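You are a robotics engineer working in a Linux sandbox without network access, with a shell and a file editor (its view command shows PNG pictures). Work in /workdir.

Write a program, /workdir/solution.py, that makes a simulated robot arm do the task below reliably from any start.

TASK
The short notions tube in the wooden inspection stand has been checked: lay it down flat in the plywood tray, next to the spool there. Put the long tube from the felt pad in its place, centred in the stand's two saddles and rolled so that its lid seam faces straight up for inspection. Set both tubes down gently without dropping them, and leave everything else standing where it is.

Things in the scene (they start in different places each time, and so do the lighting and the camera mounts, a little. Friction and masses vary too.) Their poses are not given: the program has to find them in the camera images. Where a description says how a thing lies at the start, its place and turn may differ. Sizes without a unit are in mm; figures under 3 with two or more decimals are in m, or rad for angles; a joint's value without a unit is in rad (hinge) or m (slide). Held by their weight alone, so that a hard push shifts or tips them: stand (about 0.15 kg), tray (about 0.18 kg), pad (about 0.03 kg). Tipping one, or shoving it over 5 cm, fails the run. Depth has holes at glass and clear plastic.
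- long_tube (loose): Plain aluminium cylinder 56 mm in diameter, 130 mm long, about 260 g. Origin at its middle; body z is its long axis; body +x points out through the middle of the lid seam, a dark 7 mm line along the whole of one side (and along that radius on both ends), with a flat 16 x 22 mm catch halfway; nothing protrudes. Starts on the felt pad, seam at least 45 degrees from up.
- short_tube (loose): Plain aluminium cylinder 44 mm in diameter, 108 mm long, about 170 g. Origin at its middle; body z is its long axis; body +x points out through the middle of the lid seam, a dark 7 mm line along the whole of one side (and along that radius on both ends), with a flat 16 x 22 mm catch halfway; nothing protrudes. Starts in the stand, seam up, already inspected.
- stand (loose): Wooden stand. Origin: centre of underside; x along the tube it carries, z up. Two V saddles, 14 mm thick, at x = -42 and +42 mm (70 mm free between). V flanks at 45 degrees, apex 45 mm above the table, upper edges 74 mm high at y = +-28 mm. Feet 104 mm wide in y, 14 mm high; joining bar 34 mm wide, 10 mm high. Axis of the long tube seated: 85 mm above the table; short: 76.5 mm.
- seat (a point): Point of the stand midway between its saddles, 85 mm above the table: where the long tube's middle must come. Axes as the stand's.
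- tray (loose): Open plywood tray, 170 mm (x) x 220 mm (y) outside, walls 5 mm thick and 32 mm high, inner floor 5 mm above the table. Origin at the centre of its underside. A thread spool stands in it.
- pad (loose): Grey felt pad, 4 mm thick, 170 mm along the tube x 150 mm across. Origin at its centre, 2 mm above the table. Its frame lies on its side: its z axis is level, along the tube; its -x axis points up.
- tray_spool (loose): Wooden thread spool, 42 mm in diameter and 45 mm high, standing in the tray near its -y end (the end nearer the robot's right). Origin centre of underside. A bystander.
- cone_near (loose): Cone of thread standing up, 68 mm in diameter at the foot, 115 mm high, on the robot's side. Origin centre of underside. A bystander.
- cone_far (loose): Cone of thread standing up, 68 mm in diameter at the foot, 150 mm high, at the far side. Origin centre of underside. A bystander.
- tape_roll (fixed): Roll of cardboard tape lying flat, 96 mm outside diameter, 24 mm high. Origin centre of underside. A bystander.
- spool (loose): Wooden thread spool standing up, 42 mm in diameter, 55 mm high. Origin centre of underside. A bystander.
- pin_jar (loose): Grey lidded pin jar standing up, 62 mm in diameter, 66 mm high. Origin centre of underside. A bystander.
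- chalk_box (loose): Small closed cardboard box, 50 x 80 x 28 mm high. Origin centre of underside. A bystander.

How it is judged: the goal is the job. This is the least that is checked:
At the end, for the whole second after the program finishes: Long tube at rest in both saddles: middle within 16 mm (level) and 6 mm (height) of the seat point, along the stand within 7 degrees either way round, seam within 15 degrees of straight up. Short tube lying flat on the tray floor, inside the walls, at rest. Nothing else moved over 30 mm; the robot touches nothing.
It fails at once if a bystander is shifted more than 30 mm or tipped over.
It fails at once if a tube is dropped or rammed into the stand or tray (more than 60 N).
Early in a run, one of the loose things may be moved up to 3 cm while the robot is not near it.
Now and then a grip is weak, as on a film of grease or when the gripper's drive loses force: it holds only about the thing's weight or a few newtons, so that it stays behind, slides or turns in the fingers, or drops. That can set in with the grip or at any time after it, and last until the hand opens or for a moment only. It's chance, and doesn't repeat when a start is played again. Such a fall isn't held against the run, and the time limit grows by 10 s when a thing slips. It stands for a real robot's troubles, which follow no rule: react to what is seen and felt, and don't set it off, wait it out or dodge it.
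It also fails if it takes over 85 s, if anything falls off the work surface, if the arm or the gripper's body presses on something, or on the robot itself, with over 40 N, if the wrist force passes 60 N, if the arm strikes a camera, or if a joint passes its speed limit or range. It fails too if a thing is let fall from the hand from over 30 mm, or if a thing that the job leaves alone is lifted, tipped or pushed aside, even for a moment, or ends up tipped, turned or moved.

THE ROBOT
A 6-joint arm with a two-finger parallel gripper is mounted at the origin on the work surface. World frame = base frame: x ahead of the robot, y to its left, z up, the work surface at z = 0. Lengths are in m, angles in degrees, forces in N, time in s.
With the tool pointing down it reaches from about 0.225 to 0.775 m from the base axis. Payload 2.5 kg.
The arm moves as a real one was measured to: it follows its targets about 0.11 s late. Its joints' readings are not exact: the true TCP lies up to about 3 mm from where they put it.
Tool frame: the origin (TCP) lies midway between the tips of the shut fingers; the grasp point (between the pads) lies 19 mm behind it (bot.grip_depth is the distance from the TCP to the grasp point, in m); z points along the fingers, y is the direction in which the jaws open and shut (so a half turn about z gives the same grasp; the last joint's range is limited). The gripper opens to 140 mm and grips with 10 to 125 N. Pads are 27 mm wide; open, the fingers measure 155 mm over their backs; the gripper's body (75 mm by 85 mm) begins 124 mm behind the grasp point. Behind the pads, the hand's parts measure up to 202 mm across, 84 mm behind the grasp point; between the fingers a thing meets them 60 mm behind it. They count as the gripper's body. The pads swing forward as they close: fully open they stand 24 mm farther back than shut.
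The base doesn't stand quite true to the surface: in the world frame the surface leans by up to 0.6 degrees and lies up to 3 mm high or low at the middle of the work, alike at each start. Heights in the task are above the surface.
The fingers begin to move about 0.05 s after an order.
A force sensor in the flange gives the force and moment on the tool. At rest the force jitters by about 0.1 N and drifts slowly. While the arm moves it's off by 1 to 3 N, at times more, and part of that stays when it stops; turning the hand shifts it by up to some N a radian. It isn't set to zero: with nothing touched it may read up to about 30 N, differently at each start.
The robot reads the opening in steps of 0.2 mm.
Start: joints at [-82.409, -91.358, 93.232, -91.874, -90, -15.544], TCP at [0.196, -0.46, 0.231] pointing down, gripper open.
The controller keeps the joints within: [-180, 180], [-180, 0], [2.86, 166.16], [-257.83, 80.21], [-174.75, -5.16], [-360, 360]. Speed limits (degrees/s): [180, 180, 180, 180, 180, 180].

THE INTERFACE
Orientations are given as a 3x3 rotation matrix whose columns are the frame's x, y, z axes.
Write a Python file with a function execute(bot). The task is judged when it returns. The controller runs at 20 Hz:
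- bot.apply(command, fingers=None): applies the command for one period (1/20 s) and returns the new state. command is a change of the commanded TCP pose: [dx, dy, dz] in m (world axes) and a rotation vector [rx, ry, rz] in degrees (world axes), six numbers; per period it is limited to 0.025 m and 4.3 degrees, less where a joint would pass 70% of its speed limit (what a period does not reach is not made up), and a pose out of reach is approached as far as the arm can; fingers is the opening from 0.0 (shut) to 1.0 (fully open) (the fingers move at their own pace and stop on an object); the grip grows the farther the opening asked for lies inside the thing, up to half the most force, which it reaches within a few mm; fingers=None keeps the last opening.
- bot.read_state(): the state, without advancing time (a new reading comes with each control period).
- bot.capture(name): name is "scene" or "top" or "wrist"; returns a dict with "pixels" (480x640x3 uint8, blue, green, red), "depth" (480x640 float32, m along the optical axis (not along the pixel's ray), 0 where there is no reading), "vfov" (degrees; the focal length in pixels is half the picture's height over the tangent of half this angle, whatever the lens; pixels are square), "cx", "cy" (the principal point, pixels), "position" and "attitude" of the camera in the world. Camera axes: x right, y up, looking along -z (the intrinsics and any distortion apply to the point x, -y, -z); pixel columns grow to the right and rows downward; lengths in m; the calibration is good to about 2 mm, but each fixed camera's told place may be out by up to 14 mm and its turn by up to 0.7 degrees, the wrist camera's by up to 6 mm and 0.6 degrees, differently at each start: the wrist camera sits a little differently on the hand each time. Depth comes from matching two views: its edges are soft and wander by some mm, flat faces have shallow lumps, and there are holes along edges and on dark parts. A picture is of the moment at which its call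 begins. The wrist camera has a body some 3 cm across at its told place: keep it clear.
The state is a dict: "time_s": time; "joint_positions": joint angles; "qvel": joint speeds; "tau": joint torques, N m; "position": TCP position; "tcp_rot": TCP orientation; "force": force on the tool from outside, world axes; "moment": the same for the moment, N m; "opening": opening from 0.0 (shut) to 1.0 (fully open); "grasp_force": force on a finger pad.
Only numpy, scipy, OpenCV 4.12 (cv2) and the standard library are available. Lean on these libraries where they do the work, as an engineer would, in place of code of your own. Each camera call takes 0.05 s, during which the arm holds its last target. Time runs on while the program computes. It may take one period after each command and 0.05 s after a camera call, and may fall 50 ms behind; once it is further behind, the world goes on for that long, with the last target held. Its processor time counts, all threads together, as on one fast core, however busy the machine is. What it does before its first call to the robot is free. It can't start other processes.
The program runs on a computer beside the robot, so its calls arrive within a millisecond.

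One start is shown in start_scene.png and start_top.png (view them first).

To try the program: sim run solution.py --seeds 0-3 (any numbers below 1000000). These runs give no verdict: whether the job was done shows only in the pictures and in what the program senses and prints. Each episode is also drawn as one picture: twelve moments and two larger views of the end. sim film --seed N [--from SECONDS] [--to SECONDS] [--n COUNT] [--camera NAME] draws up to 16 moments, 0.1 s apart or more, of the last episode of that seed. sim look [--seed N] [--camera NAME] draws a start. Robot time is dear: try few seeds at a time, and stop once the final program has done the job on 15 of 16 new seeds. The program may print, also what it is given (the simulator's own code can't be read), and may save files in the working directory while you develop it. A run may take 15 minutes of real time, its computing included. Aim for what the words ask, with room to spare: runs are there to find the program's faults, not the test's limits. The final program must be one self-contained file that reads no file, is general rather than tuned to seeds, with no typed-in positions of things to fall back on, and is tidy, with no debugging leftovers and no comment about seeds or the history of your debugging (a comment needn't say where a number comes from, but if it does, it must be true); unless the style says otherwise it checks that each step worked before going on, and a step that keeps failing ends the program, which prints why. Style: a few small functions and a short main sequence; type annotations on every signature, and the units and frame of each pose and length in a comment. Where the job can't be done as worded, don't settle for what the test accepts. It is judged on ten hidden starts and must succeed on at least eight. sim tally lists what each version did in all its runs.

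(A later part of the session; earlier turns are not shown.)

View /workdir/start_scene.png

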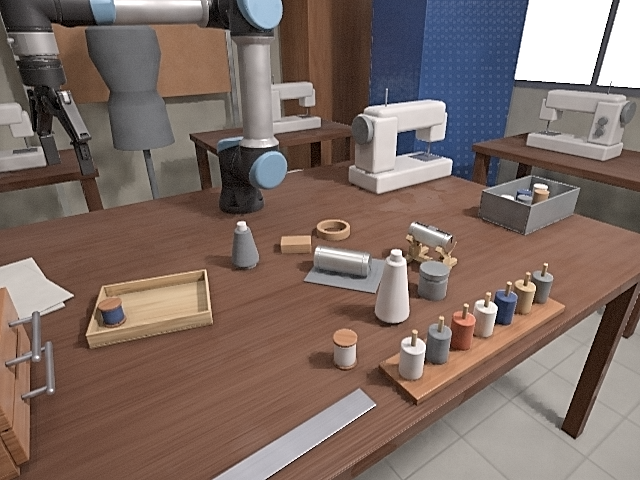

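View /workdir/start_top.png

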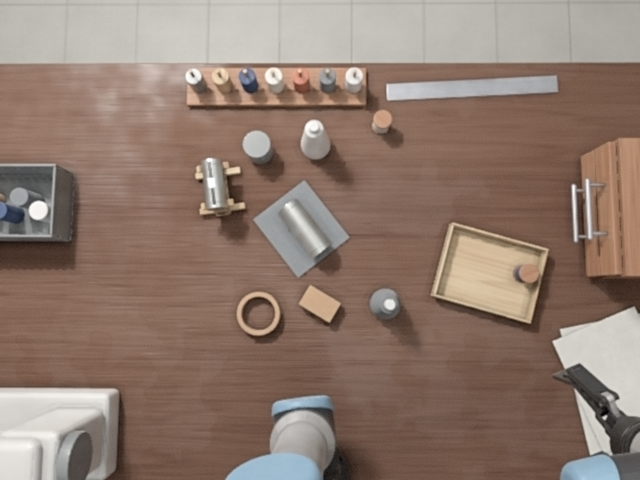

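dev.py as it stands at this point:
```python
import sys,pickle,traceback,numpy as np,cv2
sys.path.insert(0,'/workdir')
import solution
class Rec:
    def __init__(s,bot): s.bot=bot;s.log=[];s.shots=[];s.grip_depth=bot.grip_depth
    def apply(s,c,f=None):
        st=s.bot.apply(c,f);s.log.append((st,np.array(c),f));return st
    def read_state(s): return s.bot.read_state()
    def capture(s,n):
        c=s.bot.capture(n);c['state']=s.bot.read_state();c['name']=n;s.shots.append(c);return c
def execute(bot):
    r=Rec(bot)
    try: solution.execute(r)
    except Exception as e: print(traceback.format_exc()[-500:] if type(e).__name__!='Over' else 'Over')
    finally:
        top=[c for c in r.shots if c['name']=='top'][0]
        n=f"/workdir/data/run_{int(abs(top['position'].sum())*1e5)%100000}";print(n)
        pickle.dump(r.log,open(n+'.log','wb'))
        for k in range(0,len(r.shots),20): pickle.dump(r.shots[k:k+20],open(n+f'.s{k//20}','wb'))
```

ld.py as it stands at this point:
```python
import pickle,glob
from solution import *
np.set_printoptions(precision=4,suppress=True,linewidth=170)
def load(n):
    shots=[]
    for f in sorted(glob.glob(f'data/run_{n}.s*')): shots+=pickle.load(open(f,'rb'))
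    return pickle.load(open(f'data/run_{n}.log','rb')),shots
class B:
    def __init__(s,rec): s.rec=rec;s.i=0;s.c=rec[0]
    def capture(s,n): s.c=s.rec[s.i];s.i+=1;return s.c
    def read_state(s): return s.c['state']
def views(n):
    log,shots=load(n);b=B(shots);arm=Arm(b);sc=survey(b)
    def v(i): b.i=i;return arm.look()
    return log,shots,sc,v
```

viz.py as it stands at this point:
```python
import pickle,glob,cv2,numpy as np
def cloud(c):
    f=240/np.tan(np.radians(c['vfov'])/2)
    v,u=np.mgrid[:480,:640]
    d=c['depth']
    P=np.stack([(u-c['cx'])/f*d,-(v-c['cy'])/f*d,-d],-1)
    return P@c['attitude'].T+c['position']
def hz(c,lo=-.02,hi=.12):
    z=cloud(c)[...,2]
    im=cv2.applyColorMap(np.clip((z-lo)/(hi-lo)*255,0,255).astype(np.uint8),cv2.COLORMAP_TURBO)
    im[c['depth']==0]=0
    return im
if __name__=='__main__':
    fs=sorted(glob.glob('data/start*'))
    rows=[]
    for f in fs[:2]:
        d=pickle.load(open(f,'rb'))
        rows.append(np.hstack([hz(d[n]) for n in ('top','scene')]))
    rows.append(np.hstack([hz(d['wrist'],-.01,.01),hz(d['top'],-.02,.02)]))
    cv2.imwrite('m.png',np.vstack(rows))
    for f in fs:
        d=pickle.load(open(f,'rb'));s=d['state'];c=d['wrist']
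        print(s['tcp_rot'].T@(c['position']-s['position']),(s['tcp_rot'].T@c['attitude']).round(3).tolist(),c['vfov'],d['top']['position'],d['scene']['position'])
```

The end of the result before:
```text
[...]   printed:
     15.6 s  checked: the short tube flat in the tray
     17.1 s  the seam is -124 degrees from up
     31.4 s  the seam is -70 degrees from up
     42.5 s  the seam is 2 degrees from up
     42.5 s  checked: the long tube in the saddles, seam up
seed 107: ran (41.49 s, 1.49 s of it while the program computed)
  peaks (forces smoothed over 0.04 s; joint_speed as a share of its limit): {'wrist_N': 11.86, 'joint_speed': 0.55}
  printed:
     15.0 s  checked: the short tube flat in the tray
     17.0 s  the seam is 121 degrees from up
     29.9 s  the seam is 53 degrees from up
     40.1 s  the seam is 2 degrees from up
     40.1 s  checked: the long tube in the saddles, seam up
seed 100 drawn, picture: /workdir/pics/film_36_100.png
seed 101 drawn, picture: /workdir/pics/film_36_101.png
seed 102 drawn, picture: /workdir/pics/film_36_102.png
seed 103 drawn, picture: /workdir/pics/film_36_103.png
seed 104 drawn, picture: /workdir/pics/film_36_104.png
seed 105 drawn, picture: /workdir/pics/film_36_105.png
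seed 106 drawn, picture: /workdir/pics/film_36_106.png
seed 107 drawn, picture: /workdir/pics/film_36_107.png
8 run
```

```bash
cd /workdir; sim run solution.py --seeds 108-115 | grep -v drawn; python3 - <<'E'
import cv2,glob,numpy as np
for k,r in enumerate((range(100,108),range(108,116))):
    rows=[]
    for s in r:
        im=cv2.imread(sorted(glob.glob(f'pics/film_*_{s}.png'))[-1])
        t=np.hstack([cv2.resize(im[:225,:300],None,fx=1.5,fy=1.5)[:337],cv2.resize(im[450:675,900:],None,fx=1.5,fy=1.5)[:337],im[760:1097,200:420],im[720:1057,690:1130]])
        rows.append(t[40:300])
    cv2.imwrite(f'e{k}.png',np.vstack(rows))
E
```

View /workdir/e0.png

View /workdir/e1.png

```text
seed 108: ran (44.14 s, 1.59 s of it while the program computed)
  peaks (forces smoothed over 0.04 s; joint_speed as a share of its limit): {'wrist_N': 11.82, 'joint_speed': 0.54}
  printed:
     15.0 s  checked: the short tube flat in the tray
     17.6 s  the seam is 141 degrees from up
     31.2 s  the seam is 91 degrees from up
     42.7 s  the seam is -2 degrees from up
     42.7 s  checked: the long tube in the saddles, seam up
seed 109: ran (51.42 s, 1.62 s of it while the program computed)
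  peaks (forces smoothed over 0.04 s; joint_speed as a share of its limit): {'wrist_N': 9.75, 'joint_speed': 0.55}
  printed:
     15.6 s  checked: the short tube flat in the tray
     17.2 s  the seam is 83 degrees from up
     31.3 s  the seam is 17 degrees from up
     35.1 s  the long tube slid in the fingers
     40.3 s  the seam is 16 degrees from up
     50.0 s  the seam is 1 degrees from up
     50.0 s  checked: the long tube in the saddles, seam up
seed 110: stopped at 85.00 s: out of time (85.0 s, 1.51 s of it while the program computed)
  peaks (forces smoothed over 0.04 s; joint_speed as a share of its limit): {'wrist_N': 6.25, 'joint_speed': 0.54}
  printed:
      8.4 s  the wrist camera does not show the spool in the tray
     22.3 s  the wrist camera does not show the spool in the tray
     36.4 s  the wrist camera does not show the spool in the tray
     50.5 s  the wrist camera does not show the spool in the tray
     64.5 s  the wrist camera does not show the spool in the tray
     78.4 s  the wrist camera does not show the spool in the tray
seed 111: ran (54.63 s, 1.83 s of it while the program computed)
  peaks (forces smoothed over 0.04 s; joint_speed as a share of its limit): {'wrist_N': 7.25, 'joint_speed': 0.55}
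  printed:
     14.9 s  checked: the short tube flat in the tray
     16.8 s  the seam is -149 degrees from up
     31.6 s  the seam is -121 degrees from up
     42.6 s  the seam is -56 degrees from up
     53.2 s  the seam is -3 degrees from up
     53.2 s  checked: the long tube in the saddles, seam up
seed 112: ran (42.81 s, 1.61 s of it while the program computed)
  peaks (forces smoothed over 0.04 s; joint_speed as a share of its limit): {'wrist_N': 6.94, 'joint_speed': 0.54}
  printed:
     15.7 s  checked: the short tube flat in the tray
     17.3 s  the seam is -112 degrees from up
     30.9 s  the seam is -60 degrees from up
     41.4 s  the seam is -1 degrees from up
     41.4 s  checked: the long tube in the saddles, seam up
seed 113: ran (45.13 s, 1.18 s of it while the program computed)
  peaks (forces smoothed over 0.04 s; joint_speed as a share of its limit): {'wrist_N': 8.92, 'joint_speed': 0.53}
  printed:
     18.3 s  checked: the short tube flat in the tray
     20.4 s  the seam is 96 degrees from up
     33.6 s  the seam is 43 degrees from up
     43.8 s  the seam is 1 degrees from up
     43.8 s  checked: the long tube in the saddles, seam up
seed 114: ran (31.99 s, 0.89 s of it while the program computed)
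  peaks (forces smoothed over 0.04 s; joint_speed as a share of its limit): {'wrist_N': 6.46, 'joint_speed': 0.53}
  printed:
     15.9 s  checked: the short tube flat in the tray
     17.4 s  the seam is -70 degrees from up
     30.6 s  the seam is -5 degrees from up
     30.6 s  checked: the long tube in the saddles, seam up
seed 115: stopped at 95.01 s: out of time (95.01 s, 2.13 s of it while the program computed)
  peaks (forces smoothed over 0.04 s; joint_speed as a share of its limit): {'wrist_N': 9.02, 'joint_speed': 0.52}
  printed:
     17.6 s  checked: the short tube flat in the tray
     19.1 s  the seam is -146 degrees from up
     32.0 s  the seam is -82 degrees from up
     36.8 s  the wrist camera does not show the stand
     44.2 s  the seam is -82 degrees from up
     48.9 s  the wrist camera does not show the stand
     56.3 s  the seam is -82 degrees from up
     61.0 s  the wrist camera does not show the stand
     68.5 s  the seam is -81 degrees from up
     73.2 s  the wrist camera does not show the stand
     80.5 s  the seam is -82 degrees from up
     85.2 s  the wrist camera does not show the stand
     92.5 s  the seam is -80 degrees from up
8 run
```

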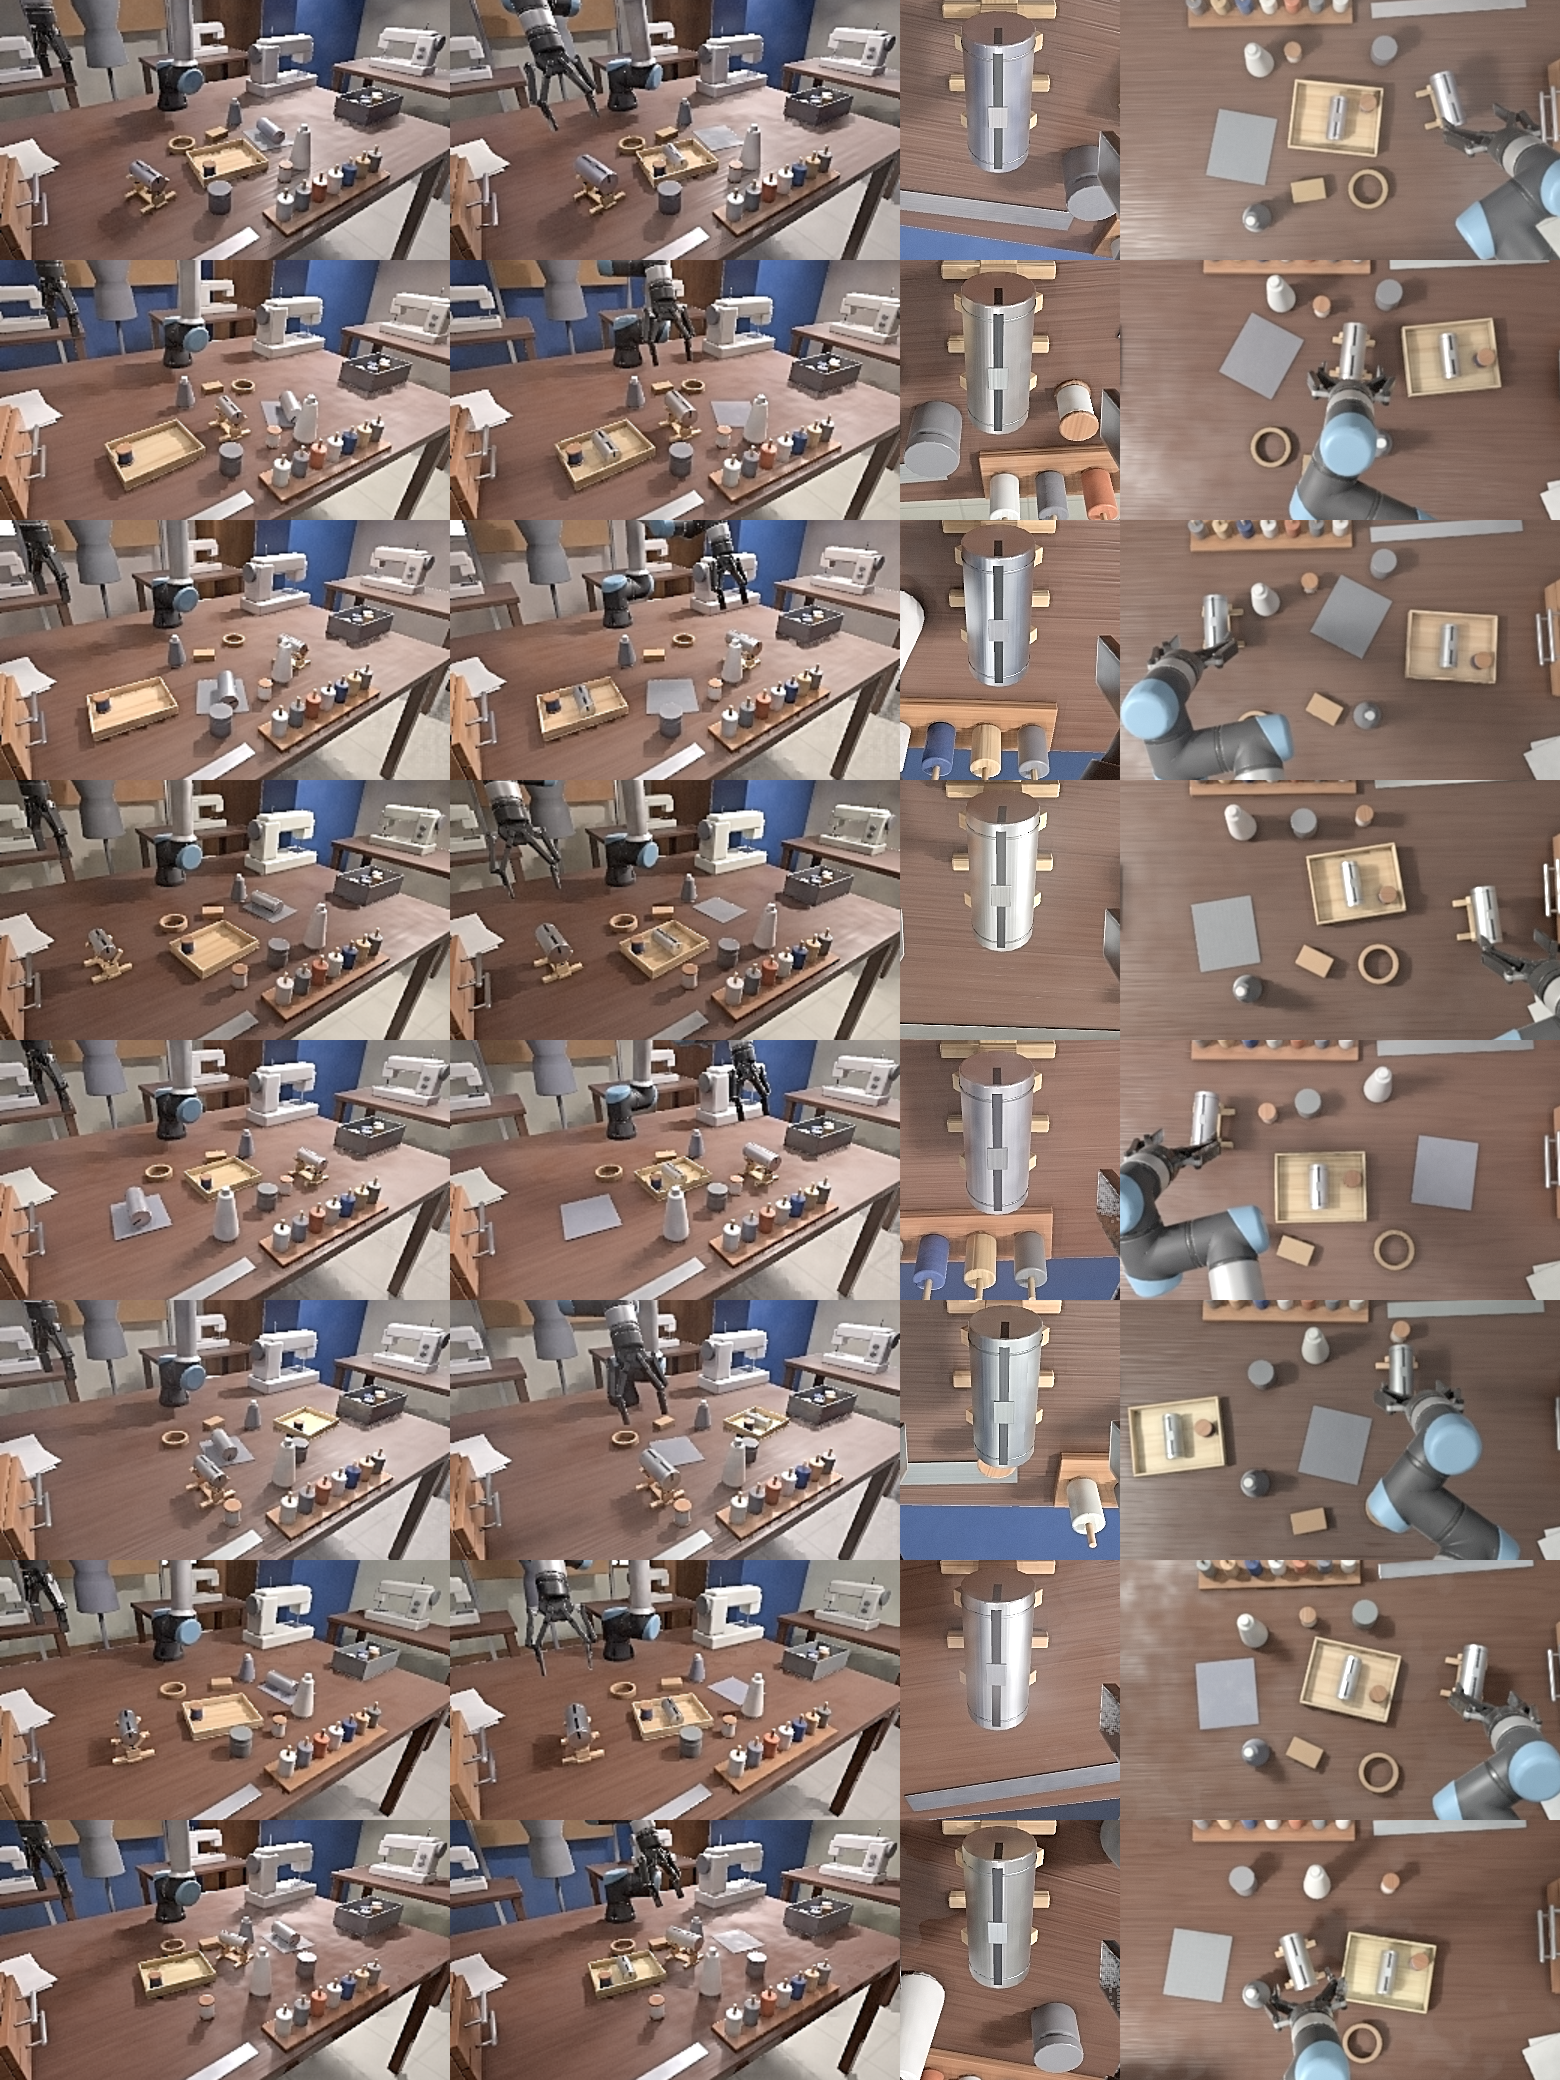

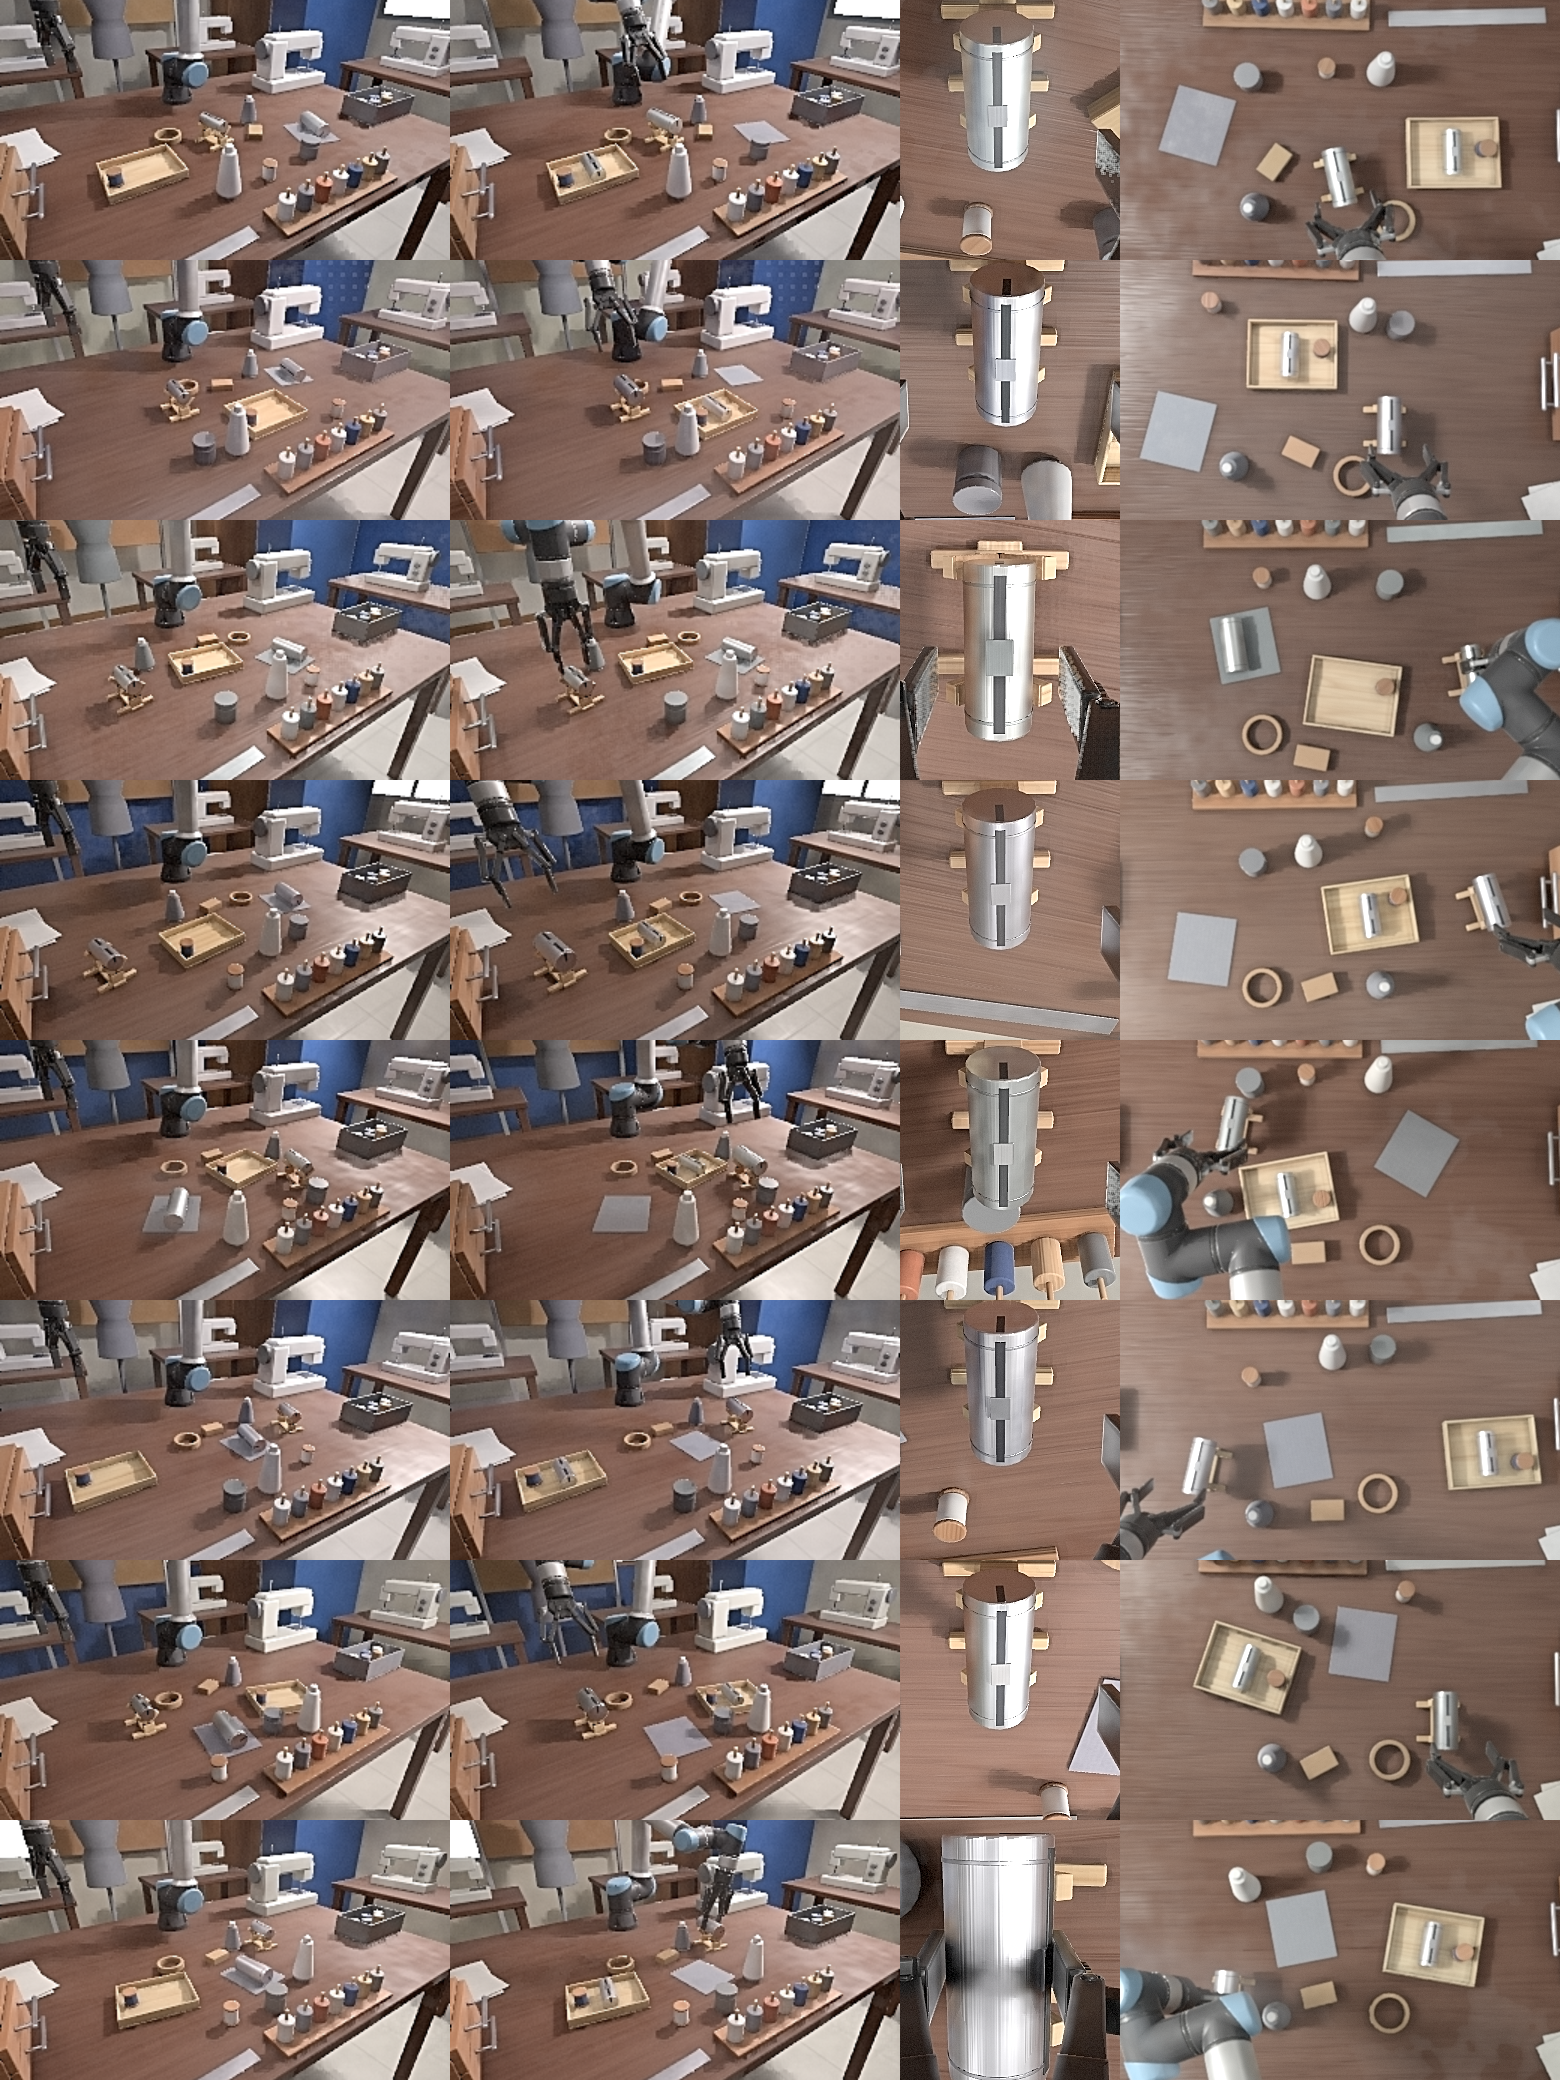

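```bash
cd /workdir; cat > brief.py <<'E'
import sys
sys.path.insert(0,'/workdir')
import dev,solution
def stop(arm): raise solution.GiveUp('first setback')
solution.recover=stop
execute=dev.execute
E
sim run brief.py --seeds 110 ; sim run brief.py --seeds 115; python3 - <<'E'
from ld import *
from viz import hz
rows=[]
for f in sorted(glob.glob('data/run_*.log')):
    n=f[9:-4];log,shots=load(n);print(n,[(i,round(s['state']['time_s'],1)) for i,s in enumerate(shots)])
    idx=[-1,4,3] if len(shots)<12 else [-1,-4,17]
    rows.append(np.hstack([shots[i]['pixels'] for i in idx]))
cv2.imwrite('m.png',np.vstack(rows))
E
```

View /workdir/m.png

```text
seed 110: ran (9.8 s, 0.6 s of it while the program computed)
  peaks (forces smoothed over 0.04 s; joint_speed as a share of its limit): {'wrist_N': 6.25, 'joint_speed': 0.53}
  printed:
      8.4 s  the wrist camera does not show the spool in the tray
    Stopped: first setback
    /workdir/data/run_61385
seed 110 drawn, picture: /workdir/pics/film_45_110.png
1 run
seed 115: ran (38.56 s, 1.46 s of it while the program computed)
  peaks (forces smoothed over 0.04 s; joint_speed as a share of its limit): {'wrist_N': 9.06, 'joint_speed': 0.53}
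  printed:
     17.8 s  checked: the short tube flat in the tray
     19.3 s  the seam is -145 degrees from up
     32.3 s  the seam is -97 degrees from up
     37.1 s  the wrist camera does not show the stand
    Stopped: first setback
    /workdir/data/run_57483
seed 115 drawn, picture: /workdir/pics/film_46_115.png
1 run
57483 [(0, 0.1), (1, 0.1), (2, 0.1), (3, 0.3), (4, 4.5), (5, 4.7), (6, 5.9), (7, 8.3), (8, 11.2), (9, 12.6), (10, 14.7), (11, 17.6), (12, 17.8), (13, 19.2), (14, 19.3), (15, 20.7), (16, 23.1), (17, 24.9), (18, 26.7), (19, 26.8), (20, 29.0), (21, 32.2), (22, 32.3), (23, 33.6), (24, 36.0), (25, 37.1)]
61385 [(0, 0.1), (1, 0.1), (2, 0.1), (3, 0.3), (4, 2.5), (5, 2.7), (6, 4.0), (7, 6.3), (8, 8.4)]
```

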